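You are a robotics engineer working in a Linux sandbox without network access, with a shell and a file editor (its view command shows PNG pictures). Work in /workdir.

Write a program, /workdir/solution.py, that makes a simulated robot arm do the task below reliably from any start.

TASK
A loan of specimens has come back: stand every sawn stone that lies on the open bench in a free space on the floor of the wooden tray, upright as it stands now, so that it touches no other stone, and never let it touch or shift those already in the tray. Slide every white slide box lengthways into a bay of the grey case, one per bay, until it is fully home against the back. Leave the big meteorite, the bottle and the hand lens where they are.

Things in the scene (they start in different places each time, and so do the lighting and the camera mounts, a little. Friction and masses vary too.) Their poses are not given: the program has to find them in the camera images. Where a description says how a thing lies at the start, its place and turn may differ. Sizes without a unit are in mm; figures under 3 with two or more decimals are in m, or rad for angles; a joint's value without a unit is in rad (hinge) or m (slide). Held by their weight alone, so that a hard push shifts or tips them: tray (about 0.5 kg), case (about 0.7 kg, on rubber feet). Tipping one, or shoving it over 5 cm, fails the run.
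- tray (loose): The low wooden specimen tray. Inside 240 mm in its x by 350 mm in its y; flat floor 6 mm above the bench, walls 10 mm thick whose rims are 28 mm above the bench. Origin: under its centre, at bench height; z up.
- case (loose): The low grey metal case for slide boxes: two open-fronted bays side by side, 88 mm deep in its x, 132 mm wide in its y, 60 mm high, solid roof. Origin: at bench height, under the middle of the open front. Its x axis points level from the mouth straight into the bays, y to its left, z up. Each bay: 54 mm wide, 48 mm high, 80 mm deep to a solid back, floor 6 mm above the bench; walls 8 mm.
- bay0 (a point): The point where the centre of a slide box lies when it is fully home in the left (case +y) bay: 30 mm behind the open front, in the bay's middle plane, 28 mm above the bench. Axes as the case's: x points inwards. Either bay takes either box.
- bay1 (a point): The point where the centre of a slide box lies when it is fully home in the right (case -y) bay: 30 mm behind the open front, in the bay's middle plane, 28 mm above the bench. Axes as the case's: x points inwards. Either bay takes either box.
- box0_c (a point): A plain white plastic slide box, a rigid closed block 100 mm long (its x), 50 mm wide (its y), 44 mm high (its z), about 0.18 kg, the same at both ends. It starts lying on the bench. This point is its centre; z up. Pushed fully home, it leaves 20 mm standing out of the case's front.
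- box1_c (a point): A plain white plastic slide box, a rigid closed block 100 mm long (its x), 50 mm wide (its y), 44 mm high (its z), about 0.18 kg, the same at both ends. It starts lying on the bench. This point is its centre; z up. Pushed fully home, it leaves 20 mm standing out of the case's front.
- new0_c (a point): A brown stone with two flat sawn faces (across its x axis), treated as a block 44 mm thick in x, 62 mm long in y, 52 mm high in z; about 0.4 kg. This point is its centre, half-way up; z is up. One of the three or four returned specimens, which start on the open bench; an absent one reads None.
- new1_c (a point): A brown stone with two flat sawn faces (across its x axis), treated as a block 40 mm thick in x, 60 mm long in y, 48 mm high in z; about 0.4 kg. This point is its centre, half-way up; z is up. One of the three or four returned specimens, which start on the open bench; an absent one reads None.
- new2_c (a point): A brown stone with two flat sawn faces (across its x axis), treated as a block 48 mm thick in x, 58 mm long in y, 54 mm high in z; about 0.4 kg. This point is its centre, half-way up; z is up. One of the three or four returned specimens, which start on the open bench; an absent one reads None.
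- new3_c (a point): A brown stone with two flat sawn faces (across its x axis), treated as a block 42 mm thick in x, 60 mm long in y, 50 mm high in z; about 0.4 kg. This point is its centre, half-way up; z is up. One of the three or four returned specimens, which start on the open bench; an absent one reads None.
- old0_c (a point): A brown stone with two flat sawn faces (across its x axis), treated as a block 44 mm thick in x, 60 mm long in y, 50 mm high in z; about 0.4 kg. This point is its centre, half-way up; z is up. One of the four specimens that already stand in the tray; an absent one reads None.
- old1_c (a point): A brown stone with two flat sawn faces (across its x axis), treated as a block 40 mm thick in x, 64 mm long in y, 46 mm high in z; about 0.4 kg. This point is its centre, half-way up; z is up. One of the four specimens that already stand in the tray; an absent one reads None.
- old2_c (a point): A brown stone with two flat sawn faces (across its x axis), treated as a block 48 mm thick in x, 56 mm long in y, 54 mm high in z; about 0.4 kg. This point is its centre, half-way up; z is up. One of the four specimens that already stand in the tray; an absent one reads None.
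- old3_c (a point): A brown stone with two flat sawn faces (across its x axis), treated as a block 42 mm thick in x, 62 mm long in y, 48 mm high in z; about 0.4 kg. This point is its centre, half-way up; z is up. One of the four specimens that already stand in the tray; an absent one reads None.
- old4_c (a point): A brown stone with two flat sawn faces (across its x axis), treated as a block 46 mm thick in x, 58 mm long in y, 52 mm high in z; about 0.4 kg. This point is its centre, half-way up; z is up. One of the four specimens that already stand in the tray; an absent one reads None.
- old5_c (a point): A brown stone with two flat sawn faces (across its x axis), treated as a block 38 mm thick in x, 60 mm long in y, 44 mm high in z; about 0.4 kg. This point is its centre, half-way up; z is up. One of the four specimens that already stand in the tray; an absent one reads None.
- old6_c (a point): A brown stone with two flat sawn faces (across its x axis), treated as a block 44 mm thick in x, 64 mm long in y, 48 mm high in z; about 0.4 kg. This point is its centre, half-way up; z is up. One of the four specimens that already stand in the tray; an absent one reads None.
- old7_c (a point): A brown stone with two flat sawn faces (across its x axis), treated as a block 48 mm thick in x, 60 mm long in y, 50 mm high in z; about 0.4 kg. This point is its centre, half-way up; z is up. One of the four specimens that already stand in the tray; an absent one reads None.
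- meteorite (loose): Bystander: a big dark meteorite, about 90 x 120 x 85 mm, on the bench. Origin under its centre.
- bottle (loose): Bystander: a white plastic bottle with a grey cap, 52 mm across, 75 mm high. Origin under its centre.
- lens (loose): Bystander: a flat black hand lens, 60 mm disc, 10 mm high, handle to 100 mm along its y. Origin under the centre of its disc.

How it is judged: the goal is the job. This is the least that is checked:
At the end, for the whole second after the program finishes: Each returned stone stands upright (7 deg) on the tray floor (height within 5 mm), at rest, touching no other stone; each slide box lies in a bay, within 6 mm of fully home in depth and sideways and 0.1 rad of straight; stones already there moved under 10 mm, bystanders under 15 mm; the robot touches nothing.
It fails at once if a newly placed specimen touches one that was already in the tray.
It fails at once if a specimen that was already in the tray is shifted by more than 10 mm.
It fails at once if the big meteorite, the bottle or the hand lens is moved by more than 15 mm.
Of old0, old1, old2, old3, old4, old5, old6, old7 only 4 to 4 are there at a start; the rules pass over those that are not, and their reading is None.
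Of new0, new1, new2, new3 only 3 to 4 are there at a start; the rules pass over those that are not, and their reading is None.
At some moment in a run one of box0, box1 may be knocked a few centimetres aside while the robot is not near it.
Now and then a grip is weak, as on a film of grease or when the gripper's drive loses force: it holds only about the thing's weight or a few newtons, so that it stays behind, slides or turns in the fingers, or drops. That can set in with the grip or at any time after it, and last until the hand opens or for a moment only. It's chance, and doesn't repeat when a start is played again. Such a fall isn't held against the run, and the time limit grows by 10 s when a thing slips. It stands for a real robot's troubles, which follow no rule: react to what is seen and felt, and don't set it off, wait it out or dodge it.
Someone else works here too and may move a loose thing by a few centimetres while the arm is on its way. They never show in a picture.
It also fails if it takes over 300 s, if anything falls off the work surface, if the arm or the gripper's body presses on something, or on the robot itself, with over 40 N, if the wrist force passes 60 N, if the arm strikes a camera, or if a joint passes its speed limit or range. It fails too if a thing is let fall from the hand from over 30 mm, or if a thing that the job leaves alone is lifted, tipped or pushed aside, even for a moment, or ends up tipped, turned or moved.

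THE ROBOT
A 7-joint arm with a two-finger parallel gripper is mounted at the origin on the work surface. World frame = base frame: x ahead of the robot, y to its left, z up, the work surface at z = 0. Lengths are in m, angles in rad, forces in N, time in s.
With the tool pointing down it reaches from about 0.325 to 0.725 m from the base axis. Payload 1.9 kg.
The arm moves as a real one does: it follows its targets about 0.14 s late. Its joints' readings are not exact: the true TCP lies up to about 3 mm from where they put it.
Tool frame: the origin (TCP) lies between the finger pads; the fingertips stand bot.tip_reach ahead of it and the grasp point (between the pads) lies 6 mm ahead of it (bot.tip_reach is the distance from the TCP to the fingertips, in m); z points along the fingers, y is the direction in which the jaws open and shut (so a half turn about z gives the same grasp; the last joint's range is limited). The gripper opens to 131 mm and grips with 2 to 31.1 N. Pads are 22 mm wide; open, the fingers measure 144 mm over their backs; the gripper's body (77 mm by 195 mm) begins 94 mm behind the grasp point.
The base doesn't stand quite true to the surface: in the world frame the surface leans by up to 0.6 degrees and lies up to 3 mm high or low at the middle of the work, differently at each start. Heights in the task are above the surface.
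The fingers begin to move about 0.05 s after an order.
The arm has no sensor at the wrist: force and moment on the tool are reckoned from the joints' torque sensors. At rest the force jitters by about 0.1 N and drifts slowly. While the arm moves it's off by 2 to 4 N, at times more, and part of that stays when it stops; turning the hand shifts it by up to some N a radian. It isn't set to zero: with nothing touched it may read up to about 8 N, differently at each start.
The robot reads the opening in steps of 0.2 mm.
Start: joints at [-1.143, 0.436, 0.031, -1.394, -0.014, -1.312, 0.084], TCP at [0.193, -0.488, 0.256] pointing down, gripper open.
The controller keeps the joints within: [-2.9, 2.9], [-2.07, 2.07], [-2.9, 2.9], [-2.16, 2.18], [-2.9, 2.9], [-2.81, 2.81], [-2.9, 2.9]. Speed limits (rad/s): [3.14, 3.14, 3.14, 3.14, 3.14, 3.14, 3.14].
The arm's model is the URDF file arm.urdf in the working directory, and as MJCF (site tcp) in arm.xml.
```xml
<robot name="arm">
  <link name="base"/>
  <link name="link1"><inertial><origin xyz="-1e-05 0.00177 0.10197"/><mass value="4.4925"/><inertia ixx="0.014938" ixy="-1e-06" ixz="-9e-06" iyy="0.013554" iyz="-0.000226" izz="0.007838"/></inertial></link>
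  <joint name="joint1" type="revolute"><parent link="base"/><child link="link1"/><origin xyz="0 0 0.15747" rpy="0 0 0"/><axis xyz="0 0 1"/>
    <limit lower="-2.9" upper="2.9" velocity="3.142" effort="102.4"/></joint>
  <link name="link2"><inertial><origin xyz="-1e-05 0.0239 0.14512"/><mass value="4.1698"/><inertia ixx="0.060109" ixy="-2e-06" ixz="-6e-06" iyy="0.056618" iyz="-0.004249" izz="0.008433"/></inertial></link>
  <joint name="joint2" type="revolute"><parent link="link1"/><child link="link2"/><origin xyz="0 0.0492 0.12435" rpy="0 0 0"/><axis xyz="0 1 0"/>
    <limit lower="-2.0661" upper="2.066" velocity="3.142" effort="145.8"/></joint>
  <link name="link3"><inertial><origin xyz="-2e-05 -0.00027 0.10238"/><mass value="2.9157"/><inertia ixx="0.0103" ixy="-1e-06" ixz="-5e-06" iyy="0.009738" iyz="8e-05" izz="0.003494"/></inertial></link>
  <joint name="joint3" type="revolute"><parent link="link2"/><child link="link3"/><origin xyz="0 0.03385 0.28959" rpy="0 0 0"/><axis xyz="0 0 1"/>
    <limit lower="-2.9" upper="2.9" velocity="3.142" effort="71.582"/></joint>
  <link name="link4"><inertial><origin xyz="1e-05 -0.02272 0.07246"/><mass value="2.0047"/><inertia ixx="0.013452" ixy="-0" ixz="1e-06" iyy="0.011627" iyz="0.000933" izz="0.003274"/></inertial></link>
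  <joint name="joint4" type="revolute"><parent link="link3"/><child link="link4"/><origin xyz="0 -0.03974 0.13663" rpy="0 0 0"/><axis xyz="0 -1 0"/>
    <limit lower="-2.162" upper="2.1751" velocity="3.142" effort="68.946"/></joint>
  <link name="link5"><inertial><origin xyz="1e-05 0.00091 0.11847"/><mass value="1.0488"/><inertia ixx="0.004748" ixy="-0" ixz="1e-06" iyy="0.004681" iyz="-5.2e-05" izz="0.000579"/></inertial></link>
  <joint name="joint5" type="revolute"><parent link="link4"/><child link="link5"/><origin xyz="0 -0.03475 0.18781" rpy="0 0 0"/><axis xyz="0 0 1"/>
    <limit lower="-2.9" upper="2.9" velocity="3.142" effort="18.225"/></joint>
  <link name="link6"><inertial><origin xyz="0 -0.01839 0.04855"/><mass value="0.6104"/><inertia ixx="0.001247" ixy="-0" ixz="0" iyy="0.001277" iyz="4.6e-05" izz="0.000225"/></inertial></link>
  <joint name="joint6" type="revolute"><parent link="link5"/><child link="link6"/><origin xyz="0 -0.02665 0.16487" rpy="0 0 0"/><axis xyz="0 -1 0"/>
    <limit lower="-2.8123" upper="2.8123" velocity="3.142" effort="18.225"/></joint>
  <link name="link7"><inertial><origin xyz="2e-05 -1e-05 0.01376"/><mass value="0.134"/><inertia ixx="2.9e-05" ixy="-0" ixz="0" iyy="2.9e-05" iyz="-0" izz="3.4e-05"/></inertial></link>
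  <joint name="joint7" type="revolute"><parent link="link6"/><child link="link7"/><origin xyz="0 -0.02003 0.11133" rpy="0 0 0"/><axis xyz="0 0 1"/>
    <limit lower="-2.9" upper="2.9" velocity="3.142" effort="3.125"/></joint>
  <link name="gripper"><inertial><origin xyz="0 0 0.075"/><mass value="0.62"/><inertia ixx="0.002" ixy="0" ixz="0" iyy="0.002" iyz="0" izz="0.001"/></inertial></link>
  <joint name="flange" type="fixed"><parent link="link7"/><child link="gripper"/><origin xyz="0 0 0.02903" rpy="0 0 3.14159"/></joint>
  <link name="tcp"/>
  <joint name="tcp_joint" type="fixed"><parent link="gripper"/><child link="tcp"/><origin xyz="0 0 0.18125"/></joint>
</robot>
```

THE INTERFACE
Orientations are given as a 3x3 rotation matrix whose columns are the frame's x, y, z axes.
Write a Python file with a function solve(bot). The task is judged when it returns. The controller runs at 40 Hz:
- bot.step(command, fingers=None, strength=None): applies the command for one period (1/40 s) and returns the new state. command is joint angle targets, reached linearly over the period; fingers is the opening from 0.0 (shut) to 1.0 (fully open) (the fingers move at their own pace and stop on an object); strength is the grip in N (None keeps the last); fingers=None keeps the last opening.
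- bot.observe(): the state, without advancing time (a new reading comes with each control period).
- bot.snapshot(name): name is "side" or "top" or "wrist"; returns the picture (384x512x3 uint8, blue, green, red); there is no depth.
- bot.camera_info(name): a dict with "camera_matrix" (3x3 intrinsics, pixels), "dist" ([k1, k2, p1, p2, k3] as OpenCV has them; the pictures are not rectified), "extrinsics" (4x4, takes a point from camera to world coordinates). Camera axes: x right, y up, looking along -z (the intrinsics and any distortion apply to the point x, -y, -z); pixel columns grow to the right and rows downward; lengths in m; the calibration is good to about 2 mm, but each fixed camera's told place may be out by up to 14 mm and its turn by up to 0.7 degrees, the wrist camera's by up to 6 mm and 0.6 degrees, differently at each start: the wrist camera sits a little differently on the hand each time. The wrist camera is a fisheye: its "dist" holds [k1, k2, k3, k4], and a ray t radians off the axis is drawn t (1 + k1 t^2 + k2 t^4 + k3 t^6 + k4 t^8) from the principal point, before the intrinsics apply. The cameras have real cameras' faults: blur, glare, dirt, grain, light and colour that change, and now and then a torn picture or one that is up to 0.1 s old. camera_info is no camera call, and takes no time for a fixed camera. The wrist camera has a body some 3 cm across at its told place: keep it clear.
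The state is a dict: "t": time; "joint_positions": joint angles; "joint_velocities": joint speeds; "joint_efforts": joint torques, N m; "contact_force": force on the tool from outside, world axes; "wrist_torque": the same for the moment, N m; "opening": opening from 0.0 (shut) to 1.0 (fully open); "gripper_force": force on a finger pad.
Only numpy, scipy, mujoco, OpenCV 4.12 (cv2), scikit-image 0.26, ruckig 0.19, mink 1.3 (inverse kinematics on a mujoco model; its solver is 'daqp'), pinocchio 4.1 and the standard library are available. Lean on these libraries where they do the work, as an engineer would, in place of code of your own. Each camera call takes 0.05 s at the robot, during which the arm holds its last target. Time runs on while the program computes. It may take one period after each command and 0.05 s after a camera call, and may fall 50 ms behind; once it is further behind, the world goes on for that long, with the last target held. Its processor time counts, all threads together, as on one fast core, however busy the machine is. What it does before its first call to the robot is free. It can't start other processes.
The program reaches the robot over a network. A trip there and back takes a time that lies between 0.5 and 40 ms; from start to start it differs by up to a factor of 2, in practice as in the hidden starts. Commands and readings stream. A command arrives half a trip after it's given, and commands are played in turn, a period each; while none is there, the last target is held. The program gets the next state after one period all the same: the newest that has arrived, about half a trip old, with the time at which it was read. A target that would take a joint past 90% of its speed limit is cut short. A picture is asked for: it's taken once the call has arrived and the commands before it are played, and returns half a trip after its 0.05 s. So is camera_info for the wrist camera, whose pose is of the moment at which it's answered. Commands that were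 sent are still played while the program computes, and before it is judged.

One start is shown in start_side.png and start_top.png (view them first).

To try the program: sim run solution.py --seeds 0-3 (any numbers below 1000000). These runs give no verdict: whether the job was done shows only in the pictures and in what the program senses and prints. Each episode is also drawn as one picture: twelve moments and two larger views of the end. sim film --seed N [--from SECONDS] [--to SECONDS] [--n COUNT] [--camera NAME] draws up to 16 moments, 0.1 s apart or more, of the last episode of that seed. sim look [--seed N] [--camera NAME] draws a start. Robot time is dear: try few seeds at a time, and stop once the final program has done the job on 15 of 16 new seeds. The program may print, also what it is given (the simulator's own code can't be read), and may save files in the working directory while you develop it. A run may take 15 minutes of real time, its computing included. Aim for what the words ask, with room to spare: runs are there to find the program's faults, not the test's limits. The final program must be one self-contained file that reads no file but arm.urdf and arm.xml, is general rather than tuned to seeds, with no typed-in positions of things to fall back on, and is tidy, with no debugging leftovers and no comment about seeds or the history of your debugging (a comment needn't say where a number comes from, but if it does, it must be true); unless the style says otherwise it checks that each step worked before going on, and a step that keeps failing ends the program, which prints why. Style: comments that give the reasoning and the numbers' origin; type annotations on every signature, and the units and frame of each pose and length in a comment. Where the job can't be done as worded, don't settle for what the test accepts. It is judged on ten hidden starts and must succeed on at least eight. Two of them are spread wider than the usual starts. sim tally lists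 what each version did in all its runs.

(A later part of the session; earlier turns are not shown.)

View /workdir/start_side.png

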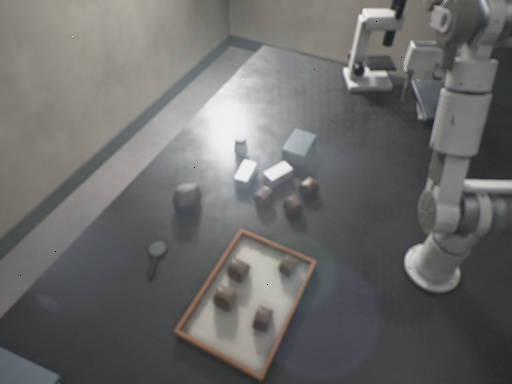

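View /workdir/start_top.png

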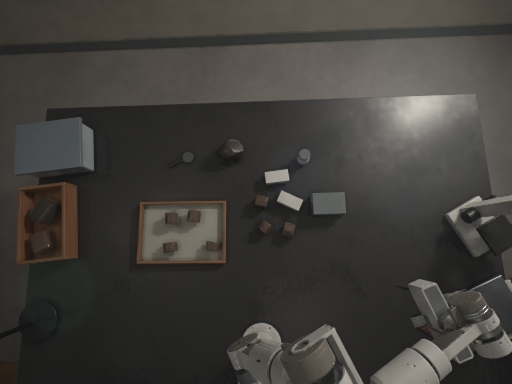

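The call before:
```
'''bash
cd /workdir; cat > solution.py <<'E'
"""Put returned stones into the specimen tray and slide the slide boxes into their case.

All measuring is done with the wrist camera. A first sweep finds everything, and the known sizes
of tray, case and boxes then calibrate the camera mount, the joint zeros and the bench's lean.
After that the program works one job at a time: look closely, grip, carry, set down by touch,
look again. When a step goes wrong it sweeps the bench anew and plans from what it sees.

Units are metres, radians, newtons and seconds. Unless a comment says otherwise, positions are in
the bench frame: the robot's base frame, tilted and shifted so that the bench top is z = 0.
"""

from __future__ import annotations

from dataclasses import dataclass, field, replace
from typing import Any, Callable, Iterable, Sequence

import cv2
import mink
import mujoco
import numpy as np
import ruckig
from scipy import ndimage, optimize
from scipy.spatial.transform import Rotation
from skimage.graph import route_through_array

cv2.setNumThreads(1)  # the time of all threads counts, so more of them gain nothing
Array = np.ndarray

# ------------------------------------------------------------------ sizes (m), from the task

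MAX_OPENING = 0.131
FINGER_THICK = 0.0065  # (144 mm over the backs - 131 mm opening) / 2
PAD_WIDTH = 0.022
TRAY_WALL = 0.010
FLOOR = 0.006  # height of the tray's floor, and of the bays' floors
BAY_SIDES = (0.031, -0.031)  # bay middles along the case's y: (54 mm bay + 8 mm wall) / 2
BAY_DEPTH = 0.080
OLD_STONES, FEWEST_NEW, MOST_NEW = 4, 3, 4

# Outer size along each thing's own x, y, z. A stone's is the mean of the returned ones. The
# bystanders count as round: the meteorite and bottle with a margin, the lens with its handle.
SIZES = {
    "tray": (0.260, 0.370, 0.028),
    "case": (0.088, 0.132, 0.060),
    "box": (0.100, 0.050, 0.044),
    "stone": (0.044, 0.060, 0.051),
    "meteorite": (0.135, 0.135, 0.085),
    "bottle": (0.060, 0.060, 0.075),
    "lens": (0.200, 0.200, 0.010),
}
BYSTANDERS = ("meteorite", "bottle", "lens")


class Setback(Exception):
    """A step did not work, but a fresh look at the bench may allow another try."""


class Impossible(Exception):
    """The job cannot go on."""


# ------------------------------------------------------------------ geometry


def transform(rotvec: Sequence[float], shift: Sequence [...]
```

        misfit = [softened(edges.errors(trial, thing.top, bloom) / noise) for edges in found]
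        return np.concatenate([*misfit, (trial - thing.pose) / spread])

    for reach, noise in ((0.007, 3.0), (0.003, 1.0), (0.0015, EDGE_NOISE)):
        found = [measure_edges(view, replace(thing, pose=pose), reach, mask, graze)
                 for view, mask in zip(views, masks)]
        pose = optimize.least_squares(residuals, pose, x_scale=spread, max_nfev=10, ftol=1e-3).x
    close = [edges.sides[np.abs(edges.errors(pose, thing.top, bloom)) < 1.5] for edges in found]
    return Match(pose, sum(edges.sought for edges in found), np.bincount(np.concatenate(close), minlength=4))


def nose_height(box: Thing, view: View) -> float:
    """Height (m) of the top of a box's +x end, from how wide it looks."""
    edges = measure_edges(view, box, 0.004, view.valid)
    nose = (edges.local[:, 0] > 0.015) & (edges.sides % 2 == 1)
    if min(np.sum(nose & (edges.sides == side)) for side in (1, 3)) < 3:
        raise Setback("the front of the held box cannot be made out")
    return optimize.least_squares(
        lambda v: edges.errors(np.append(box.to_bench((0, v[0])), box.pose[2]), v[1], BLOOM["box"])[nose],
        [0.0, box.top], x_scale=0.001, loss="soft_l1", f_scale=EDGE_NOISE).x[1]


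def calibrate(rig: Rig, views: Sequence[View], things: Sequence[Thing]) -> float:
    """Adjust the rig's corrections and the things' poses until all views agree.

    Returns the median misfit (pixels).
    """
    split = len(rig.SPREAD)
    usual = blooms = np.array([BLOOM[thing.kind] for thing in things])

    def adopt(values: Array) -> Array:
        if not np.array_equal(values[:split], rig.corrections):
            rig.correct(values[:split])
            for view in views:
                view.locate()
        return values[split:].reshape(-1, 4)  # per thing: x, y (m), yaw (rad), bloom (pixels)

    def errors(values: Array) -> Array:
        rows = adopt(values)
        return np.concatenate([edges.errors(rows[k, :3], things[k].top, rows[k, 3]) for k, edges in found])

    def residuals(values: Array) -> Array:
        # Neighbouring edge points share their errors, hence their low weight.
        return np.r_[softened(errors(values) / noise) / 4, values[:split] / rig.SPREAD, values[split + 3::4] - usual]

    for reach, noise in ((0.014, 3.0), (0.007, 1.0), (0.003, EDGE_NOISE)):
        found = [(k, measure_edges(view, thing, reach, view.valid)) for k, thing in enumerate(things) for view in views]
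        start = np.r_[rig.corrections, np.column_stack([[thing.pose for thing in things], blooms]).ravel()]
        best = optimize.least_squares(residuals, start, max_nfev=8, ftol=1e-3,
                                      x_scale=np.r_[rig.SPREAD, [0.003, 0.003, 0.02, 1] * len(things)]).x
        rows = adopt(best)
        blooms = rows[:, 3]
        for thing, row in zip(things, rows):
            thing.pose = row[:3].copy()
    return float(np.median(np.abs(errors(best))))


# ------------------------------------------------------------------ measuring stones

# Corners of the mean stone as shares of its size, fitted to outlines in wrist pictures: an
# eight-sided profile on each sawn face, and the same a little wider half-way between them.
STONE_SHAPE = np.array([(x, side * y * wide, z * tall)
                        for x, wide, tall in ((-0.5, 1, 1), (0, 1.06, 0.96), (0.5, 1, 1)) for side in (-1, 1)
                        for y, z in ((0.32, 0), (0.44, 0.32), (0.38, 0.75), (0.18, 1))])
RAYS = np.array([rot2(angle)[:, 0] for angle in np.linspace(0, 2 * np.pi, 48, endpoint=False)])


@dataclass
class Outline:
    """Where a stone's redness ends in one view."""

    view: View
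    pixels: Array  # N x 2
    sought: int  # on how many of the RAYS its edge should have been visible

    def errors(self, stone: Thing) -> Array:
        """How far (m) each point lies outside the stone's silhouette."""
        local = STONE_SHAPE * stone.size
        corners = np.column_stack([stone.to_bench(local[:, :2]), local[:, 2] + stone.base])
        projected = self.view.project(corners)
        hull = projected[cv2.convexHull(projected.astype(np.float32), returnPoints=False)[:, 0]]
        sides = np.roll(hull, -1, axis=0) - hull
        normals = sides @ rot2(np.pi / 2) / np.linalg.norm(sides, axis=1, keepdims=True)
        outside = np.max(self.pixels @ normals.T - np.sum(hull * normals, axis=1), axis=1)
        return (outside - 0.5) / self.view.scale(corners.mean(axis=0))  # less half a pixel of bloom

    def support(self, stone: Thing) -> float:
        """The share of the visible outline that lies within the stones' 3.5 mm of lumpiness."""
        return float(np.sum(np.abs(self.errors(stone)) < 0.0035) / max(self.sought, 0.8 * len(RAYS)))


def trace_stone(view: View, stone: Thing, others: Sequence[Thing]) -> Outline | None:
    """A stone's outline on rays from its supposed middle; None if most of it is out of sight."""
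    middle = np.append(stone.xy, stone.base + stone.size[2] / 2)
    start, scale = view.project(middle), view.scale(middle)
    mask = view.without([t for t in others if t.kind != "stone"], 0.002)

    def rings(*radii: float) -> Array:
        return start + np.array(radii)[:, None, None] * scale * RAYS

    sought = int(np.sum(sample(mask, rings(0.01, 0.02, 0.03)).min(axis=0) > 0.99))
    if sought < 0.6 * len(RAYS):
        return None
    inner = np.median(sample(view.red, rings(0.004, 0.009, 0.014)))
    outer = np.percentile(sample(view.red, rings(0.045, 0.055)), 40)
    # Clipping just under the stone's own redness keeps its facets from counting as edges.
    image = np.clip((view.red - outer) / max(inner - outer, 0.03), 0, 0.8)
    steps = np.arange(0.012 * scale, 0.046 * scale, 0.5)
    pixels, fall = falling_edges(image, mask, np.tile(start, (len(RAYS), 1)), RAYS, steps, np.ones(len(steps)))
    return Outline(view, pixels[fall > 0.06], sought)


def fit_stone(stone: Thing) -> float:
    """Fit a stone's pose and thickness to its outlines; returns the best support in any of them."""
    usual = np.array(SIZES["stone"])

    def trial(values: Array) -> Thing:
        return replace(stone, pose=values[:3], size=np.r_[values[3], usual[1:]])

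    def residuals(values: Array) -> Array:
        errors = np.concatenate([outline.errors(trial(values)) for outline in stone.outlines])
        return np.r_[softened(errors / 0.0015) / 2, (values[3] - usual[0]) / 0.003, (values[:2] - stone.xy) / 0.02]

    # From above a stone is nearly square, so the fit must be tried from every quarter of a half turn.
    fits = [optimize.least_squares(residuals, np.r_[stone.xy, stone.pose[2] + turn, usual[0]],
                                   x_scale=[0.003, 0.003, 0.1, 0.003], max_nfev=10, ftol=3e-3)
            for turn in np.arange(4) * np.pi / 4]
    best = trial(min(fits, key=lambda fit: fit.cost).x)
    stone.pose, stone.size = best.pose, best.size
    return max(outline.support(stone) for outline in stone.outlines)


def stone_at(xy: Array, base: float, views: Sequence[View], others: Sequence[Thing]) -> tuple[Thing, float]:
    """The stone that best explains a red patch at a bench point (m), and the support for it."""
    stone = make("stone", xy, base=base)
    traced = [trace_stone(view, stone, others) for view in views]
    stone.outlines = sorted((o for o in traced if o and len(o.pixels) > 15), key=lambda o: len(o.pixels))[-4:]
    return stone, fit_stone(stone) if stone.outlines else 0.0


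# ------------------------------------------------------------------ what lies where


class Scene:
    """Everything on the bench, as last seen."""

    def __init__(self, rig: Rig, views: Sequence[View]) -> None:
        """Find everything in the first sweep's views, and calibrate the rig with them."""
        self.stones: list[Thing] = []
        self.boxes: list[Thing] = []
        self.grid = Grid((0.5, 0.0), 0.7)  # all that the arm can reach ahead of it, and a margin
        trays = find_blocks("tray", views, self.grid, 1, [])
        cases = find_blocks("case", views, self.grid, 1, trays)
        if not trays or not cases:
            raise Impossible("the tray or the case cannot be seen")
        self.tray, self.case = trays[0], cases[0]
        # The roof looks the same both ways; only a mouth on the robot's side can be served.
        outward = bearing(self.case.xy) / 2
        self.case.pose[2] = outward + wrap(self.case.pose[2] - outward, np.pi)
        self.bystanders = [find_meteorite(redness_map(views, self.grid, []), self.grid, [self.tray, self.case])]
        self.boxes = find_blocks("box", views, self.grid, 2, [self.tray, self.case, *self.bystanders])

    def things(self, but: Thing | None = None) -> list[Thing]:
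        """All that can be bumped into, except one thing."""
        every = [*tray_walls(self.tray), self.case, *self.boxes, *self.stones, *self.bystanders]
        return [thing for thing in every if thing is not but]

    def screens(self, thing: Thing | None, held: Thing | None = None) -> list[Thing]:
        """What may hide a thing's edges, or be taken for them."""
        skipped = BYSTANDERS + (("wall",) if thing is self.tray else ())
        # A box in a bay lies under the case's roof, which hides none of the roof's edges.
        return [t for t in [*self.things(thing), *([held] if held else [])]
                if t.kind not in skipped and not (thing is self.case and t is not held and t.top < thing.top)]

    def shift(self, thing: Thing, pose: Array) -> None:
        """Give a thing a new pose (m, m, rad); what is in the tray or the case goes with it."""
        cargo = self.stones if thing is self.tray else self.boxes if thing is self.case else []
        jumped = np.linalg.norm(pose[:2] - thing.xy) > 0.004
        for rider in (t for t in cargo if t.base > 0 and (jumped or thing is self.case)):
            turn = pose[2] - thing.pose[2]
            rider.pose = np.append(rot2(pose[2]) @ thing.to_local(rider.xy) + pose[:2], rider.pose[2] + turn)
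            rider.outlines = []
        thing.pose = pose

    def track_block(self, thing: Thing, views: Sequence[View], held: Thing | None = None) -> bool:
        """Update the tray, the case or a box, searching nearby if it has moved; True if it is seen."""
        screens = self.screens(thing, held)
        match = fit_block(thing, views, screens)
        if match.refuted and thing.base == 0:
            grid = Grid(thing.xy, 0.08 + np.linalg.norm(thing.size[:2]) / 2)
            rivals = [t for t in (self.case, *self.boxes) if t is not thing]
            for guess in find_blocks(thing.kind, views, grid, 1, rivals):
                guess.pose[2] = thing.pose[2] + wrap(guess.pose[2] - thing.pose[2], np.pi)
                match = fit_block(guess, views, screens)
        if match.refuted or not match.complete:
            return False
        self.shift(thing, match.pose)
        return True

    def track_stone(self, stone: Thing, view: View, held: Thing | None = None) -> bool:
        """Add a view's outline to a stone, searching nearby if it has moved; True if it is seen."""
        screens = self.screens(stone, held)
        outline = trace_stone(view, stone, screens)
        if outline is None:
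            return False
        if outline.support(stone) > 0.5:
            stone.outlines = [*stone.outlines[-3:], outline]
            return True
        grid = Grid(stone.xy, 0.13)
        for xy in red_patches(redness_map([view], grid, [t for t in screens if t.kind != "stone"]), grid):
            if np.linalg.norm(xy - stone.xy) < 0.08 and clearance(xy, screens) > 0.012:
                moved, support = stone_at(xy, stone.base, [view], screens)
                if support > 0.55:
                    stone.pose, stone.size, stone.outlines = moved.pose, moved.size, moved.outlines
                    return True
        return False

    def refresh(self, view: View, held: Thing | None = None) -> list[Thing]:
        """Update all that a view shows, and return those things."""
        seen = [t for t in (self.tray, self.case, *self.boxes) if self.track_block(t, [view], held)]
        return seen + [stone for stone in self.stones if self.track_stone(stone, view, held)]

    def take_stock(self, views: Sequence[View]) -> None:
        """Find the loose boxes and stones anew in a sweep's views."""
        for thing in (self.tray, self.case):
            self.track_block(thing, views)
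        self.boxes = [box for box in self.boxes if box.base > 0]
        if len(self.boxes) < 2:
            self.boxes += find_blocks("box", views, self.grid, 2 - len(self.boxes),
                                      [self.tray, self.case, *self.boxes, self.bystanders[0]])
        # A stone known to be in the tray is never forgotten, even if these views miss it.
        self.stones = [stone for stone in self.stones if stone.base > 0]
        for box in self.boxes:
            self.track_block(box, views)
        found = []
        screens = self.screens(None)
        for xy in red_patches(redness_map(views, self.grid, tray_walls(self.tray)), self.grid)[:16]:
            if clearance(xy, [t for t in screens if t.kind != "wall"] + self.bystanders[:1]) > 0.012:
                found.append(stone_at(xy, FLOOR * (self.tray.distance(xy) < -TRAY_WALL), views, screens))
        for stone, support in sorted(found, key=lambda pair: -pair[1]):
            if support > 0.55 and clearance(stone.xy, self.things()[4:-2]) > 0.012:
                self.stones.append(stone)

    def find_small_bystanders(self, views: Sequence[View]) -> None:
        """Add the lens (glass 48 mm across) and the bottle (cap 42 mm; both measured in pictures)."""
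        for kind, radius in (("lens", 0.024), ("bottle", 0.021)):
            taken = [self.tray, *self.things()]
            taken = [replace(t, size=np.array(SIZES["bottle"])) if t.kind == "lens" else t for t in taken]
            self.bystanders.append(find_disc(kind, radius, views, self.grid, taken))

    def in_bay(self, side: float, depth: float) -> Thing:
        """A box in line with the bay at a side (m, case y), its nose a depth (m) past the mouth."""
        along = depth - (self.case.size[0] + SIZES["box"][0]) / 2
        return make("box", self.case.to_bench((along, side)), self.case.pose[2])

    def depth_of(self, box: Thing) -> float:
        """How far (m) a box's nose is past the case's mouth."""
        return self.case.to_local(box.xy)[0] + (self.case.size[0] + box.size[0]) / 2

    def side_of(self, box: Thing) -> float:
        """The side (m, case y) of the bay that a box is nearest to."""
        return min(BAY_SIDES, key=lambda side: abs(self.case.to_local(box.xy)[1] - side))


# ------------------------------------------------------------------ moving the arm

PERIOD = 0.025  # s
FULL_GRIP = 31.0  # N


def radial_reach(height: Any) -> tuple[Array, Array]:
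    """Least and greatest distance (m) from the base axis for a downward TCP at a height (m)."""
    # From arm.xml: the wrist is then 40 mm higher above the shoulder than the TCP is above the
    # bench, and between 0.373 m (elbow at its limit) and 0.779 m (straight) from the shoulder.
    rise = np.asarray(height) + 0.04
    return np.sqrt(np.maximum(0.385 ** 2 - rise ** 2, 0.3 ** 2)), np.sqrt(0.768 ** 2 - rise ** 2)


def reachable(points: Array, height: float) -> Array:
    """Whether a downward TCP can get to bench points (... x 2, m) at a height (m)."""
    near, far = radial_reach(height)
    radius = np.linalg.norm(points, axis=-1)
    return (radius > near) & (radius < far)


class Arm:
    """Motion of the hand along lines and paths.

    A hand pose is (x, y, z, yaw, tilt): the TCP in the bench frame (m), the heading of the tool's
    x axis, which is the camera's side, and the outward swing of the fingers from straight down (rad).
    """

    def __init__(self, bot: Any) -> None:
        self.bot = bot
        self.state: dict[str, Any] = bot.observe()
        self.joints = np.array(self.state["joint_positions"])  # last command (rad)
        self.rig = Rig(bot.camera_info("wrist"), self.joints, bot.tip_reach)
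        self.solver = mink.Configuration(self.rig.model)
        self.goal_task = mink.FrameTask("tcp", "site", position_cost=1.0, orientation_cost=0.5)
        # Holding joint 3 at zero removes the redundancy, so the arm's errors repeat from visit to visit.
        self.posture = mink.PostureTask(self.rig.model, cost=np.array([0, 0, 1.0, 0, 0, 0, 0]))
        self.posture.set_target(np.zeros(7))
        self.pose = self.measured  # last commanded hand pose
        self.opening = 1.0  # last commanded, as a share of the full opening

    @property
    def gap(self) -> float:
        """Measured distance between the pads (m)."""
        return self.state["opening"] * MAX_OPENING

    @property
    def measured(self) -> Array:
        """The hand pose by the joint readings, its yaw within half a turn of radial."""
        tool = self.rig.tool(np.array(self.state["joint_positions"]))
        radial = bearing(tool[:2, 3])
        return np.array([*tool[:3, 3], radial + wrap(bearing(tool[:2, 0]) - radial), np.arcsin(tool[2, 0])])

    def steer(self, pose: Array) -> None:
        """Command a hand pose close to the last one."""
        tool = np.eye(4)
        tool[:3, :3] = Rotation.from_euler("ZYX", (pose[3], -pose[4], np.pi)).as_matrix()
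        tool[:3, 3] = pose[:3]
        self.goal_task.set_target(mink.SE3.from_matrix(self.rig.bench @ tool))
        self.solver.update(self.joints + self.rig.zeros)
        for _ in range(3):
            step = mink.solve_ik(self.solver, [self.goal_task, self.posture], 1.0, "daqp", damping=1e-5)
            self.solver.integrate_inplace(step, 1.0)
        joints = self.solver.q - self.rig.zeros
        # A step that would pass 70 % of the speed limit is spread over more periods.
        count = 1 + int(np.abs(joints - self.joints).max() / (2.2 * PERIOD))
        for target in np.linspace(self.joints, joints, count + 1)[1:]:
            self.state = self.bot.step(target, self.opening, FULL_GRIP)
        self.joints, self.pose = joints, pose

    def wait(self, seconds: float) -> None:
        """Hold still."""
        for _ in range(round(seconds / PERIOD)):
            self.state = self.bot.step(self.joints, self.opening, FULL_GRIP)

    def follow(self, path: Array, speed: float, push: float, stop: Callable[[], bool] | None = None) -> bool:
        """Move through hand poses (N x 5) at up to a speed (m/s) and an acceleration (m/s^2).

        Returns False if the stop condition cut the move short.
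        """
        path = np.vstack([self.pose, path])
        strides = np.diff(path, axis=0)
        # Path length counts a radian of turn as 0.2 m, which caps the hand's spin at 2 rad/s.
        marks = np.r_[0, np.cumsum(np.maximum(np.linalg.norm(strides[:, :3], axis=1),
                                              0.2 * np.abs(strides[:, 3:]).max(axis=1)) + 1e-7)]
        order, course = ruckig.InputParameter(1), ruckig.Trajectory(1)
        order.target_position, order.max_velocity = [marks[-1]], [speed]
        order.max_acceleration, order.max_jerk = [push], [10 * push]
        ruckig.Ruckig(1).calculate(order, course)
        for time in np.arange(PERIOD, course.duration + PERIOD, PERIOD):
            done = course.at_time(min(time, course.duration))[0][0]
            self.steer(np.array([np.interp(done, marks, column) for column in path.T]))
            if stop is not None and stop():
                return False
        return True

    def move(self, goal: Array, speed: float = 0.25, stop: Callable[[], bool] | None = None) -> bool:
        """Move straight to a hand pose at up to a speed (m/s); False if stopped short."""
        return self.follow(goal[None], speed, 1.0, stop)

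    def at_height(self, tips: float) -> Array:
        """The present hand pose, but with the fingertips at a height (m)."""
        return np.r_[self.pose[:2], tips + self.rig.tip_reach, self.pose[3:]]

    def travel(self, goal: Array) -> None:
        """Move the empty hand to a pose, above everything and bending the way to stay in reach."""
        clear = 0.105  # fingertip height (m): 20 mm over the meteorite, the tallest thing
        if self.pose[2] < clear + self.rig.tip_reach - 0.001:
            self.move(self.at_height(clear))
        self.set_gap(MAX_OPENING, wait=False)  # wide fingers hide the least
        path = np.linspace(self.pose, goal, 30)[1:]
        path[:, 2] = np.maximum(path[:, 2], clear + self.rig.tip_reach)
        radius = np.linalg.norm(path[:, :2], axis=1)
        near, far = radial_reach(path[:, 2])
        swing = 0.32 * np.sin(path[:, 4])  # a tilt swings the TCP out on 0.32 m of wrist and hand
        path[:, :2] *= (np.clip(radius, near + swing, far + swing) / radius)[:, None]
        self.follow(path, 0.4, 1.2)

    def feel(self, goal: Array, speed: float, limit: float, stop: Callable[[], bool] | None = None) -> bool:
        """Move slowly (m/s) to a hand pose; stop and return True if it meets a force (N)."""
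        way = goal[:3] - self.pose[:3]
        way /= np.linalg.norm(way) + 1e-9
        forces = [-way @ self.state["contact_force"]]

        def touched() -> bool:
            # Joint friction offsets the reading by some newtons until the arm has run steadily
            # for a moment, so only a rise above the recent level counts; 12 N counts at any time.
            forces.append(-way @ self.state["contact_force"])
            now = np.mean(forces[-2:])
            rise = now - np.median(forces[max(14, len(forces) - 36):-6]) if len(forces) > 23 else 0.0
            return rise > limit or now - forces[0] > 12 or (stop is not None and stop())

        if self.move(goal, speed, touched):
            for _ in range(8):  # the arm is still catching up
                self.wait(PERIOD)
                if touched():
                    break
            else:
                return False
        self.steer(np.r_[self.pose[:3] + way * (way @ (self.measured[:3] - self.pose[:3])), self.pose[3:]])
        self.wait(0.15)
        return True

    def set_gap(self, gap: float, wait: bool = True) -> None:
        """Order a gap (m) between the pads, and wait until the fingers get there or are stopped."""
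        self.opening = float(np.clip(gap / MAX_OPENING, 0, 1))
        gaps = [self.gap]
        while wait and len(gaps) < 60 and (len(gaps) < 10 or np.ptp(gaps[-4:]) > 0.0003):
            self.wait(PERIOD)
            gaps.append(self.gap)

    def look(self) -> View:
        """Let the arm come to rest and take a picture."""
        self.wait(0.25)
        for _ in range(20):
            if np.abs(self.state["joint_velocities"]).max() < 0.012:
                break
            self.wait(PERIOD)
        self.wait(0.1)  # a picture may be this old
        # The median of three frames, brought to one brightness, removes a torn one and some grain.
        frames = [self.bot.snapshot("wrist").astype(np.float32) for _ in range(3)]
        levels = np.array([frame.mean() for frame in frames]) + 1e-3
        a, b, c = (frame * float(np.median(levels) / level) for frame, level in zip(frames, levels))
        picture = np.maximum(np.minimum(a, b), np.minimum(np.maximum(a, b), c))
        self.wait(PERIOD)
        return View(self.rig, picture, np.array(self.state["joint_positions"]), self.gap)

    def look_from(self, xy: Sequence[float], height: float, yaw: float, tilt: float = 0.0) -> View:
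        """Take a picture from above a bench point (m), at a height (m), yaw and tilt (rad)."""
        offset = Rotation.from_euler("ZYX", (yaw, -tilt, np.pi)).apply(self.rig.mount[:3, 3])
        self.travel(np.r_[np.append(xy, height) - offset, yaw, tilt])
        return self.look()


# ------------------------------------------------------------------ planning

TIP_HEIGHT = 0.012  # fingertips above a gripped thing's underside (m): a deep grip, yet clear of the lens
LEAST_ROOM = FINGER_THICK + 0.005  # beside a face, for a finger and 2.5 mm of error each way (m)
RELEASE_GAP = 0.005  # how far each finger backs off from a thing that is set down (m)
STAGING_GAP = 0.012  # between the case's mouth and a box set down in front of it (m)


@dataclass
class Grip:
    """A way to take hold of a thing."""

    thing: Thing
    axis: int  # the thing's axis along which the jaws shut
    offset: Array  # the TCP in the thing's frame (2, m)
    turn: float  # hand yaw less the thing's yaw (rad)
    room: float  # free space beside the tighter of the two faces (m)

    def hand(self, thing: Thing, height: float) -> Array:
        """The hand pose, with the TCP at a height (m), that holds a thing lying like this one."""
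        xy = thing.to_bench(self.offset)
        return np.r_[xy, height, bearing(xy) + wrap(thing.pose[2] + self.turn - bearing(xy)), 0.0]

    def held(self, hand: Array, base: float) -> Thing:
        """The thing as it is when the hand has a pose and its underside a height (m)."""
        yaw = hand[3] - self.turn
        return replace(self.thing, pose=np.append(hand[:2] - rot2(yaw) @ self.offset, yaw), base=base, outlines=[])

    def footprint(self) -> Array:
        """Points (N x 2, m, thing's frame) round the thing and the fingers as they let go."""
        fingers = np.full(2, PAD_WIDTH + 0.004)
        fingers[self.axis] = self.thing.size[self.axis] + 2 * (RELEASE_GAP + FINGER_THICK)
        return np.vstack([rim(*self.thing.size[:2]), rim(*fingers)[[0, 4, 11, 15]] + self.offset])


def plan_grip(scene: Scene, thing: Thing, crosswise: bool = False) -> Grip:
    """The roomiest grip on a stone's sawn faces or a box's flanks, or crosswise to that."""
    axis = int((thing.kind == "box") != crosswise)
    across, along = np.eye(2)[axis], np.eye(2)[1 - axis]
    obstacles = [t for t in scene.things(thing) if t.top > thing.base + TIP_HEIGHT]
    steps = np.arange(0.001, 0.031, 0.001)
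    strip = np.linspace(-1, 1, 5) * (PAD_WIDTH / 2 + 0.004)
    slack = thing.size[1 - axis] / 2 - PAD_WIDTH  # keeps the pads well on the faces
    grips = []
    for slide in np.linspace(-slack, slack, 9):
        points = (np.array([-1, 1])[:, None, None, None] * (thing.size[axis] / 2 + steps)[:, None, None] * across
                  + (strip + slide)[:, None] * along)
        free = (clearance(thing.to_bench(points), obstacles) > 0).all(axis=(0, 2))
        room = 0.001 * np.cumprod(free).sum() * reachable(thing.to_bench(slide * along), thing.base + 0.03)
        # Of the two equal grips, take the one with the camera on the far side from the robot.
        turn = bearing(thing.xy) + wrap(thing.pose[2] + bearing(along) - bearing(thing.xy), np.pi) - thing.pose[2]
        grips.append(Grip(thing, axis, slide * along, turn, float(room)))
    # Off-centre grips are a last resort: the thing would turn in a weak grip.
    return max(grips, key=lambda grip: min(grip.room, LEAST_ROOM + 0.003) - 0.1 * np.linalg.norm(grip.offset))


def plan_tray_spot(scene: Scene, grip: Grip) -> Thing:
    """A place in the tray for a held stone, as widely spaced as leaves room for those to come."""
    tray = scene.tray
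    inner = tray.size[:2] / 2 - TRAY_WALL
    local = lattice(*(np.arange(-half + 0.03, half - 0.029, 0.005) for half in inner)).reshape(-1, 2)
    centres = tray.to_bench(local)
    centres = centres[reachable(centres, 0.03)]
    yaws = np.repeat(tray.pose[2] + np.array([0, np.pi / 2]), len(centres))
    shapes = np.concatenate([centres[:, None] + grip.footprint() @ rot2(yaw).T for yaw in np.unique(yaws)])
    centres = np.tile(centres, (2, 1))
    # Stones in the tray count as larger than the largest, and square enough to cover a wrong axis.
    bulk = np.array([0.056, 0.064, 0.054])
    standing = [replace(stone, size=bulk) for stone in scene.stones if stone.base > 0]
    from_walls = (inner - np.abs(tray.to_local(shapes))).min(axis=(1, 2))
    from_stones = np.minimum(clearance(shapes, standing).min(axis=1), clearance(centres, standing))
    # Filling the far side first means that no later stone has to pass over an earlier one.
    remoteness = np.linalg.norm(centres - scene.case.xy, axis=1)
    waiting = 1 + sum(stone.base == 0 for stone in scene.stones)
    for wanted in range(waiting, 0, -1):
        for spacing in (0.030, 0.024, 0.019, 0.015, 0.012, 0.009, 0.006):
            options = np.flatnonzero((from_stones > spacing) & (from_walls > max(0.007, spacing / 2)))
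            spots = []
            while len(options) and len(spots) < wanted:
                best = options[np.argmax(remoteness[options])]
                spots.append(replace(grip.thing, pose=np.append(centres[best], yaws[best]), base=FLOOR))
                options = options[spots[-1].distance(shapes[options]).min(axis=1) > spacing]
                options = options[spots[-1].distance(centres[options]) > spacing]
            if len(spots) == wanted:
                return nearest_turn(spots[0], grip)
    raise Impossible("there is no free space left in the tray")


def nearest_turn(spot: Thing, grip: Grip) -> Thing:
    """The spot or its half turn, whichever has the camera on the far side from the robot."""
    radial = bearing(spot.xy) - grip.turn
    return replace(spot, pose=np.append(spot.xy, radial + wrap(spot.pose[2] - radial, np.pi)))


def lane(scene: Scene, side: float) -> Thing:
    """The bench space that box and fingers need in front of the bay at a side (m, case y)."""
    box = scene.in_bay(side, -STAGING_GAP)
    return replace(box, size=box.size + (0.016, 2 * (RELEASE_GAP + FINGER_THICK) + 0.012, 0))


def free_bays(scene: Scene, box: Thing) -> list[float]:
    """Sides (m, case y) of the empty bays whose lane holds nothing but this box."""
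    taken = [scene.side_of(other) for other in scene.boxes if other.base > 0]
    loose = [t for t in scene.things(box) if t is not scene.case and t.kind != "lens" and not (t.kind == "box" and t.base > 0)]
    shares = lattice(np.linspace(-0.5, 0.5, 13), np.linspace(-0.5, 0.5, 9))
    lanes = {side: lane(scene, side) for side in BAY_SIDES if side not in taken}
    return [side for side, space in lanes.items()
            if clearance(space.to_bench(shares * space.size[:2]), loose).min() > 0]


def plan_parking(scene: Scene, grip: Grip) -> Thing:
    """The nearest open place on the bench for a held thing, clear of the case's lanes."""
    obstacles = [scene.tray, *scene.things(), *(lane(scene, side) for side in BAY_SIDES)]
    points = scene.grid.points[::4, ::4].reshape(-1, 2)
    radius = np.linalg.norm(points, axis=1)
    points = points[(radius > 0.42) & (radius < 0.68) & (points[:, 0] > 0.25)]  # easy reach, within the sweep
    room = clearance(points, obstacles) - np.linalg.norm(grip.footprint(), axis=1).max()
    best = np.argmax(10 * np.minimum(room, 0.025) - np.linalg.norm(points - grip.thing.xy, axis=1) / 5)
    if room[best] < 0.008:
        raise Impossible("there is no open place on the bench to put a thing aside")
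    yaw = bearing(points[best]) - grip.turn
    return replace(grip.thing, pose=np.append(points[best], yaw), base=0.0)


def plan_route(scene: Scene, grip: Grip, start: Array, goal: Array) -> tuple[Array, float]:
    """A way (N x 2, m) for the TCP between bench points (m), and the height (m) to carry at.

    The way goes round other things where it can, so that a thing that slips hits none of them.
    """
    radius = np.linalg.norm(rim(*grip.thing.size[:2]) - grip.offset, axis=1).max()
    points = scene.grid.points[::4, ::4]
    cost = np.where(reachable(points, 0.1), 1.0, 1e4)
    for thing in scene.things() + ([scene.tray] if grip.thing.kind == "box" else []):
        weight = 60 if thing.base > 0 or thing.kind in BYSTANDERS else 4 if thing.kind == "wall" else 12
        cost += weight * np.clip((radius + 0.02 - thing.distance(points)) / radius, 0, 1) ** 2
    ends = [np.unravel_index(np.argmin(np.linalg.norm(points - end, axis=-1)), cost.shape) for end in (start, goal)]
    cells = np.array(route_through_array(cost, *ends)[0])
    way = np.vstack([start, points[cells[1:-1, 0], cells[1:-1, 1]], goal])
    # Smoothing between mirrored copies rounds the corners and keeps both ends in place.
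    mirrored = np.vstack([2 * start - way[:0:-1], way, 2 * goal - way[-2::-1]])
    way = ndimage.gaussian_filter1d(mirrored, min(2.5, (len(way) - 1) / 5), axis=0)[len(way) - 1:2 * len(way) - 1]
    # Anything loose may have been moved into the way unseen, so the load always clears the case,
    # the tallest thing but for two bystanders.
    tops = [t.top for t in scene.bystanders if t.distance(way).min() < radius + 0.01]
    return way, max([scene.case.top, *tops]) + 0.010


# ------------------------------------------------------------------ the job

REAR_GRIP = 0.030  # TCP behind a box's centre (m): the most that keeps the whole pad on it, less 9 mm
HANDOVER_DEPTH = 0.058  # nose past the mouth at release (m): centre 8 mm inside, pads 11 mm outside
HOME_TOLERANCE = 0.0025  # m, against the task's 6 mm
TIME_LIMIT = 285.0  # s, leaving 15 of the task's 300 to finish a step


class Job:
    """The task, one checked step after another."""

    def __init__(self, bot: Any) -> None:
        self.arm = Arm(bot)
        self.expected_stones = 0

    def say(self, message: str) -> None:
        """Print a line of progress."""
        print(f"{self.arm.state['t']:6.1f} s  {message}")

    # ---- looking

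    def sweep(self) -> list[View]:
        """Pictures of the whole reachable arc, starting at its nearer end."""
        bearings = np.linspace(-0.8, 0.7, 5)
        if bearing(self.arm.pose[:2]) > 0:
            bearings = bearings[::-1]
        # The tilt makes up for the camera's own, so that it looks straight down.
        return [self.arm.look_from(0.57 * rot2(angle)[:, 0], 0.56, angle, 0.3) for angle in bearings]

    def survey(self) -> None:
        """Find everything for the first time, and calibrate."""
        arm = self.arm
        views = self.sweep()
        scene = self.scene = Scene(arm.rig, views)
        # Views from other heights and with the hand turned tell the mount's errors from the bench's.
        tray, case = scene.tray, scene.case
        between = (tray.xy + case.xy) / 2
        extra = [arm.look_from(tray.xy, 0.46, bearing(tray.xy) + 1.5),
                 arm.look_from(tray.xy, 0.42, bearing(tray.xy) - 0.2, 0.2),
                 arm.look_from(between, 0.46, bearing(between) - 1.4),
                 arm.look_from(case.xy, 0.36, bearing(case.xy) - 1.2)]
        misfit = calibrate(arm.rig, views + extra, [tray, case, *scene.boxes])
        if misfit > 0.6:
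            raise Impossible(f"the camera's calibration is off by {misfit:.1f} pixels")
        arm.pose = arm.measured
        scene.take_stock(views + extra)
        scene.find_small_bystanders(views)
        for stone in scene.stones:
            stone.old = stone.base > 0
        self.expected_stones = max(len(scene.stones), OLD_STONES + FEWEST_NEW)
        old = sum(stone.old for stone in scene.stones)
        self.say(f"found {old} stones in the tray, {len(scene.stones) - old} on the bench, {len(scene.boxes)} boxes")

    # ---- handling

    def pick(self, thing: Thing, crosswise: bool) -> Grip:
        """Look at a thing closely, take hold of it and strike it off the scene."""
        arm, scene = self.arm, self.scene
        grip = plan_grip(scene, thing, crosswise)
        seen = scene.refresh(arm.look_from(thing.xy, 0.33, grip.hand(thing, 0)[3]))
        for _ in range(4):
            # The last look is from straight above the grip, in case it was moved meanwhile.
            if thing in seen and thing.kind == "stone":
                fit_stone(thing)
            grip = plan_grip(scene, thing, crosswise)
            aim = grip.hand(thing, 0)
            arm.travel(aim)
            seen = scene.refresh(arm.look())
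            if thing not in seen:
                raise Setback(f"the {thing.kind} is not where it was")
            if thing.kind == "stone":
                fit_stone(thing)
            grip = plan_grip(scene, thing, crosswise)
            goal = grip.hand(thing, thing.base + TIP_HEIGHT + arm.rig.tip_reach)
            if np.linalg.norm(goal[:2] - aim[:2]) < 0.012 and abs(wrap(goal[3] - aim[3], np.pi)) < 0.3:
                break
        else:
            raise Setback(f"the {thing.kind} looks different each time")
        if grip.room < LEAST_ROOM - 0.002:
            raise Setback(f"there is no room for the fingers beside the {thing.kind}")
        flip = np.round((aim[3] - goal[3]) / np.pi) * np.pi  # stay with the half turn that the hand has
        grip.turn, goal[3] = grip.turn + flip, goal[3] + flip
        width = thing.size[grip.axis]
        arm.set_gap(width + grip.room - FINGER_THICK, wait=False)  # each finger mid-way in its room
        arm.move(np.r_[goal[:2], arm.pose[2], goal[3:]])
        arm.set_gap(width + grip.room - FINGER_THICK)
        arm.move(arm.at_height(thing.top + 0.025))
        if arm.feel(goal, 0.05, 6.0):
            raise Setback(f"a finger landed on something beside the {thing.kind}")
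        self.clamp(width, 0.002 if thing.kind == "box" else 0.008)
        thing.size = thing.size.copy()
        thing.size[grip.axis] = arm.gap
        (scene.boxes if thing.kind == "box" else scene.stones).remove(thing)
        return grip

    def clamp(self, width: float, tolerance: float) -> None:
        """Shut the fingers, and check that they stop at a width (m) within a tolerance (m)."""
        self.arm.set_gap(0.0)
        if abs(self.arm.gap - width) > tolerance:
            raise Setback(f"the fingers stopped at {self.arm.gap * 1000:.0f} mm, not at {width * 1000:.0f} mm")

    def relocate(self, thing: Thing, choose: Callable[[Grip], Thing], crosswise: bool = False) -> Grip:
        """Move a thing to the spot that a planner chooses, and let go of it there."""
        arm, scene = self.arm, self.scene
        grip = self.pick(thing, crosswise)
        width = arm.gap
        lead = arm.measured[2] - thing.base  # TCP above the thing's underside (m)

        def lost() -> bool:
            return arm.gap < width - 0.006

        for _ in range(3):
            spot = choose(grip)
            goal = grip.hand(spot, 0)
            way, height = plan_route(scene, grip, arm.pose[:2], goal[:2])
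            path = np.linspace(np.r_[0, 0, height + lead, arm.pose[3], 0], np.r_[0, 0, height + lead, goal[3], 0], len(way))
            path[:, :2] = way
            if not (arm.move(path[0], 0.15, lost) and arm.follow(path, 0.25, 0.6, lost)):
                raise Setback(f"the {thing.kind} slipped from the fingers")
            before = [t.xy.copy() for t in scene.things()]
            scene.refresh(arm.look(), grip.held(arm.measured, height))
            if all(np.linalg.norm(t.xy - xy) < 0.005 for t, xy in zip(scene.things(), before)):
                break
        else:
            raise Setback("things keep moving around the place to set down on")
        # A thing that has slid in the fingers lands early, so the whole way down is felt for.
        floor = np.r_[goal[:2], spot.base + lead, goal[3:]]
        landed = (arm.feel(floor + (0, 0, 0.008, 0, 0), 0.035, 3.5, lost)
                  or arm.feel(floor - (0, 0, 0.006, 0, 0), 0.008, 2.5, lost))
        if lost():
            raise Setback(f"the {thing.kind} slipped from the fingers")
        self.say(f"{thing.kind} {width*1000:.1f} landed {landed} {(arm.measured[2] - floor[2]) * 1000:.1f} mm high")
        arm.set_gap(width + 2 * RELEASE_GAP)
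        thing.pose, thing.base, thing.outlines = grip.held(arm.measured, spot.base).pose, spot.base, []
        (scene.boxes if thing.kind == "box" else scene.stones).append(thing)
        return grip

    def store_stone(self, stone: Thing) -> None:
        """Stand a stone in the tray and check that it is there."""
        arm, scene = self.arm, self.scene
        self.relocate(stone, lambda grip: plan_tray_spot(scene, grip))
        arm.travel(arm.at_height(0.13))
        if stone not in scene.refresh(arm.look()):
            scene.stones.remove(stone)
            raise Setback("the stone is not seen where it was set down")
        self.say("a stone stands in the tray")

    def store_box(self, box: Thing) -> None:
        """Set a box down in front of a bay, take it by its rear end and slide it in."""
        arm, scene = self.arm, self.scene

        def staging(grip: Grip) -> Thing:
            sides = free_bays(scene, box)
            if not sides:
                return plan_parking(scene, grip)
            spot = scene.in_bay(sides[0], -STAGING_GAP)
            spot.pose[2] -= grip.turn  # the camera must face the case
            return spot

        self.relocate(box, staging)
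        if abs(scene.depth_of(box) + STAGING_GAP) < 0.01 and scene.side_of(box) in free_bays(scene, box):
            self.insert(box)

    def aim_at_bay(self, grip: Grip, side: float, base: float) -> tuple[Array, View]:
        """Measure the held box against the bay at a side (m), its underside at a height (m).

        Both are in one picture, so errors of arm and camera cancel. Returns the hand pose that
        lines the box up with its nose at the mouth, and the view.
        """
        arm, scene = self.arm, self.scene
        view = arm.look()
        hand = arm.measured
        held = grip.held(hand, base)
        box, case = fit_block(held, [view], [scene.case], 0.15), fit_block(scene.case, [view], [], 0.15)
        if not (box.found[1::2].min() >= 4 and case.complete):
            raise Setback(f"the box and the case's mouth cannot be made out together {box} {case}")
        scene.shift(scene.case, case.pose)
        held.pose = box.pose
        grip.offset, grip.turn = held.to_local(hand[:2]), hand[3] - held.pose[2]
        # The arm stops a little off its command, so the change is added to the command.
        return arm.pose + (grip.hand(scene.in_bay(side, 0), hand[2]) - hand) * (1, 1, 0, 1, 0), view

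    def insert(self, box: Thing) -> None:
        """Slide a box that lies between the open fingers into the bay ahead of it."""
        arm, scene = self.arm, self.scene
        side = scene.side_of(box)
        box.pose[2] = scene.case.pose[2] + wrap(box.pose[2] - scene.case.pose[2], np.pi)
        grip = Grip(box, 1, np.array([-REAR_GRIP, 0]), 0.0, 0.0)
        arm.move(grip.hand(box, TIP_HEIGHT + arm.rig.tip_reach))
        arm.wait(0.2)
        self.clamp(box.size[1], 0.002)
        _, view = self.aim_at_bay(grip, side, 0.0)
        start = arm.measured
        nose = nose_height(grip.held(start, 0.0), view)
        # Taken from the bench just here, the box needs only a known rise: the bay's floor plus
        # half of its 4 mm of headroom.
        rise = FLOOR + 0.002
        arm.move(arm.pose + (0, 0, rise, 0, 0), 0.03)
        ahead = np.r_[rot2(scene.case.pose[2])[:, 0], 0, 0, 0]
        try:
            for _ in range(5):
                mouth, view = self.aim_at_bay(grip, side, rise)
                low = start[2] + rise - arm.measured[2]
                sag = nose + rise - low - nose_height(grip.held(arm.measured, rise), view)
                goal = mouth - 0.006 * ahead + (0, 0, low, 0, 0)
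                error = goal - arm.pose
                self.say(f"aim {np.round(error*1000,2)} sag {sag*1000:.2f} off {grip.offset} {grip.turn}")
                if sag > 0.002:
                    raise Setback("the box sags in the grip")
                aside = abs(error[:2] @ rot2(scene.case.pose[2])[:, 1])
                arm.move(goal, 0.04)
                if aside < 0.0007 and abs(error[3]) < 0.008 and abs(low) < 0.0007:
                    break
            else:
                raise Setback("the box cannot be lined up with the bay")
            # A short first stroke and a look make sure that the case is not being pushed along.
            case_was = scene.case.xy.copy()
            blocked = arm.feel(goal + 0.016 * ahead, 0.012, 4.0)
            case = fit_block(scene.case, [arm.look()], [], 0.15)
            self.say(f"entry {blocked} {case} {(case.pose[:2]-case_was)*1000}")
            if blocked or not case.complete or np.linalg.norm(case.pose[:2] - case_was) > 0.002:
                arm.move(goal - 0.004 * ahead, 0.04)
                raise Setback("the box caught on the case's mouth")
        except Setback:
            arm.move(arm.pose - (0, 0, rise, 0, 0), 0.03)
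            raise
        blocked = arm.feel(goal + (0.006 + HANDOVER_DEPTH) * ahead, 0.03, 5.0)
        self.say(f"slide {blocked}")
        arm.move(arm.pose - (0, 0, 0.0015, 0, 0), 0.02)
        # The other box may stand out only 8 mm from this one's flank, 1.5 mm more than a finger.
        arm.set_gap(box.size[1] + 0.003)
        box.pose, box.base = grip.held(arm.measured, FLOOR).pose, FLOOR
        self.push_home(box)

    def push_home(self, box: Thing) -> None:
        """Push a box that rests in a bay with the fingertips, until it is seen to be home."""
        arm, scene = self.arm, self.scene
        for _ in range(4):
            side = scene.side_of(box)
            view = arm.look_from(scene.in_bay(side, 0.105).xy - 0.015 * rot2(scene.case.pose[2])[:, 0], 0.29, scene.case.pose[2])
            if not scene.track_block(scene.case, [view]):
                raise Setback("the case is not where it was")
            match = fit_block(box, [view], [scene.case])
            self.say(f"home? {match} {scene.depth_of(box)}")
            if match.found[2] < 6:
                scene.boxes.remove(box)
                raise Setback("the box is not seen in its bay")
            box.pose = match.pose
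            depth = scene.depth_of(box)
            self.say(f"depth {depth} {scene.case.to_local(box.xy)}")
            if depth > BAY_DEPTH - HOME_TOLERANCE:
                self.say("a box is home")
                return
            # The pads' edges push on the box's end, 24 mm apart so that it stays straight.
            pusher = Grip(box, 1, np.array([-(box.size[0] + PAD_WIDTH) / 2, 0]), 0.0, 0.0)
            height = FLOOR + 0.020 + arm.rig.tip_reach
            behind = pusher.hand(scene.in_bay(side, depth - 0.008), height)
            arm.travel(behind)
            arm.set_gap(0.024)
            arm.move(arm.at_height(box.top + 0.02))
            if arm.feel(behind, 0.05, 6.0):
                raise Setback("a finger landed on something behind the box")
            r=arm.feel(pusher.hand(scene.in_bay(side, BAY_DEPTH + 0.001), height), 0.012, 4.0)
            self.say(f"pushed {r}")
            arm.move(arm.pose - 0.006 * np.r_[rot2(scene.case.pose[2])[:, 0], 0, 0, 0], 0.05)
        raise Setback("the box does not go home")

    # ---- deciding

    def next_step(self) -> Callable[[], Any] | None:
        """The most useful thing that can be done now; None if all is done as far as is known."""
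        scene = self.scene
        for box in scene.boxes:
            if box.base > 0 and scene.depth_of(box) < BAY_DEPTH - HOME_TOLERANCE - 0.001:
                return lambda: self.push_home(box)
        stones = [stone for stone in scene.stones if stone.base == 0]
        boxes = [box for box in scene.boxes if box.base == 0]
        if not stones and not boxes:
            return None
        rooms = {thing: plan_grip(scene, thing).room for thing in stones + boxes}
        # Roomy grips come first, as each thing that goes makes room for the rest.
        for least in (LEAST_ROOM + 0.008, LEAST_ROOM):
            for stone in sorted(stones, key=lambda t: float(scene.tray.distance(t.xy))):
                if rooms[stone] >= least:
                    return lambda: self.store_stone(stone)
            for box in sorted(boxes, key=lambda t: float(scene.case.distance(t.xy))):
                if rooms[box] >= least and free_bays(scene, box):
                    return lambda: self.store_box(box)
        # Nothing can go to its place: put aside what is in the way, crosswise if need be.
        for crosswise in (False, True):
            for thing in sorted(stones + boxes, key=lambda t: float(lane(scene, 0.0).distance(t.xy))):
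                in_the_way = clearance(thing.to_bench(rim(*thing.size[:2])), [
                    *scene.things(thing), *(lane(scene, side) for side in BAY_SIDES)]).min() < 0.02
                if in_the_way and plan_grip(scene, thing, crosswise).room >= LEAST_ROOM:
                    return lambda: self.relocate(thing, lambda grip: plan_parking(scene, grip), crosswise)
        raise Setback("nothing that is left can be gripped")

    def withdraw(self) -> None:
        """Free the hand after a setback, without dropping or sweeping anything."""
        arm = self.arm
        if arm.opening == 0 and arm.gap > 0.02:  # something is still between the fingers
            if arm.pose[2] > FLOOR + TIP_HEIGHT + arm.rig.tip_reach + 0.005:
                arm.feel(arm.at_height(TIP_HEIGHT - 0.003), 0.02, 3.0)
            arm.set_gap(arm.gap + RELEASE_GAP)
        arm.travel(arm.pose)

    def run(self) -> None:
        """Work until a sweep shows that everything is in its place."""
        self.survey()
        scene = self.scene
        setbacks, checked = 0, False
        while self.arm.state["t"] < TIME_LIMIT:
            try:
                step = self.next_step()
                if step is not None:
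                    step()
                    setbacks, checked = 0, False
                    continue
                if checked and len(scene.boxes) == 2 and len(scene.stones) >= self.expected_stones:
                    self.say("done")
                    return
                if checked:
                    raise Setback("a stone or a box cannot be found")
            except Setback as setback:
                self.say(f"setback: {setback}")
                self.withdraw()
                setbacks += 1
                if setbacks > 4:
                    raise Impossible(f"five setbacks in a row, the last: {setback}") from None
            scene.take_stock(self.sweep())
            checked = True
        raise Impossible("time is up")


def solve(bot: Any) -> None:
    """Do the task, or print why it cannot be finished."""
    job = Job(bot)
    try:
        job.run()
    except Impossible as reason:
        job.withdraw()
        job.say(f"giving up: {reason}")
E
cat > dev/wrap.py <<'E'

# ---- dev logging
import pickle, traceback
np.set_printoptions(precision=4,suppress=True,linewidth=200)
_solve=solve
def solve(bot):
    views=[];trace=[];cur={}
    V=View.__init__
    def init(self,rig,p,r,o):
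        V(self,rig,p,r,o);views.append((trace[-1][0],p.astype(np.float16),r,o,rig.corrections.copy()))
    View.__init__=init
    J=Job.__init__
    def jinit(self,b):J(self,b);cur['job']=self
    Job.__init__=jinit
    S=Job.survey
    def sv(self):
        S(self);print(self.arm.rig.corrections*1000)
    Job.survey=sv
    class B:
        tip_reach=bot.tip_reach
        def step(s,*a,**k):
            st=bot.step(*a,**k);trace.append((st['t'],*st['contact_force'],st['opening']*131,st['gripper_force'],*cur['job'].arm.pose,*st['joint_positions']));return st
        def __getattr__(s,n):return getattr(bot,n)
    info=bot.camera_info('wrist');q0=np.array(bot.observe()['joint_positions'])
    key=int(abs(bot.camera_info('top')['extrinsics'][0,3]*1e6));print('key',key)
    try:_solve(B())
    except Exception:traceback.print_exc(file=__import__('sys').stdout)
    sc=getattr(cur['job'],'scene',None)
    pickle.dump((info,q0,views,np.array(trace)),open(f'data/r_{key}.pkl','wb'))
E
cat > run.sh <<'E'
#!/bin/bash
cd /workdir; cat solution.py dev/wrap.py > dev/logged.py; sim run dev/logged.py --seeds $1
E
chmod +x run.sh; ./run.sh 4
```

```text
seed 4: ran (135.62 s, 5.22 s of it while the program computed)
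  peaks (forces smoothed over 0.04 s; joint_speed as a share of its limit): {'wrist_N': 5.64, 'joint_speed': 0.67}
  printed:
    key 406271
      17.5 s  found 4 stones in the tray, 3 on the bench, 2 boxes
    [ 0.9972  0.1676 -1.7667 -1.2176  2.4694 -1.3998 -1.3806  6.0934  0.5294  0.7215  0.1924 -0.2774 -0.7407 -0.1131  0.5503]
      34.3 s  stone 39.7 landed True -0.3 mm high
      36.3 s  a stone stands in the tray
      51.9 s  stone 47.8 landed True -0.2 mm high
      54.0 s  a stone stands in the tray
      68.8 s  stone 43.8 landed True -0.1 mm high
      70.9 s  a stone stands in the tray
      74.9 s  setback: the box is not where it was
      89.6 s  setback: the box is not where it was
     104.5 s  setback: the box is not where it was
     119.4 s  setback: the box is not where it was
     134.2 s  setback: the box is not where it was
     134.3 s  giving up: five setbacks in a row, the last: the box is not where it was
seed 4 drawn, picture: /workdir/pics/film_17_4.png
1 run
```

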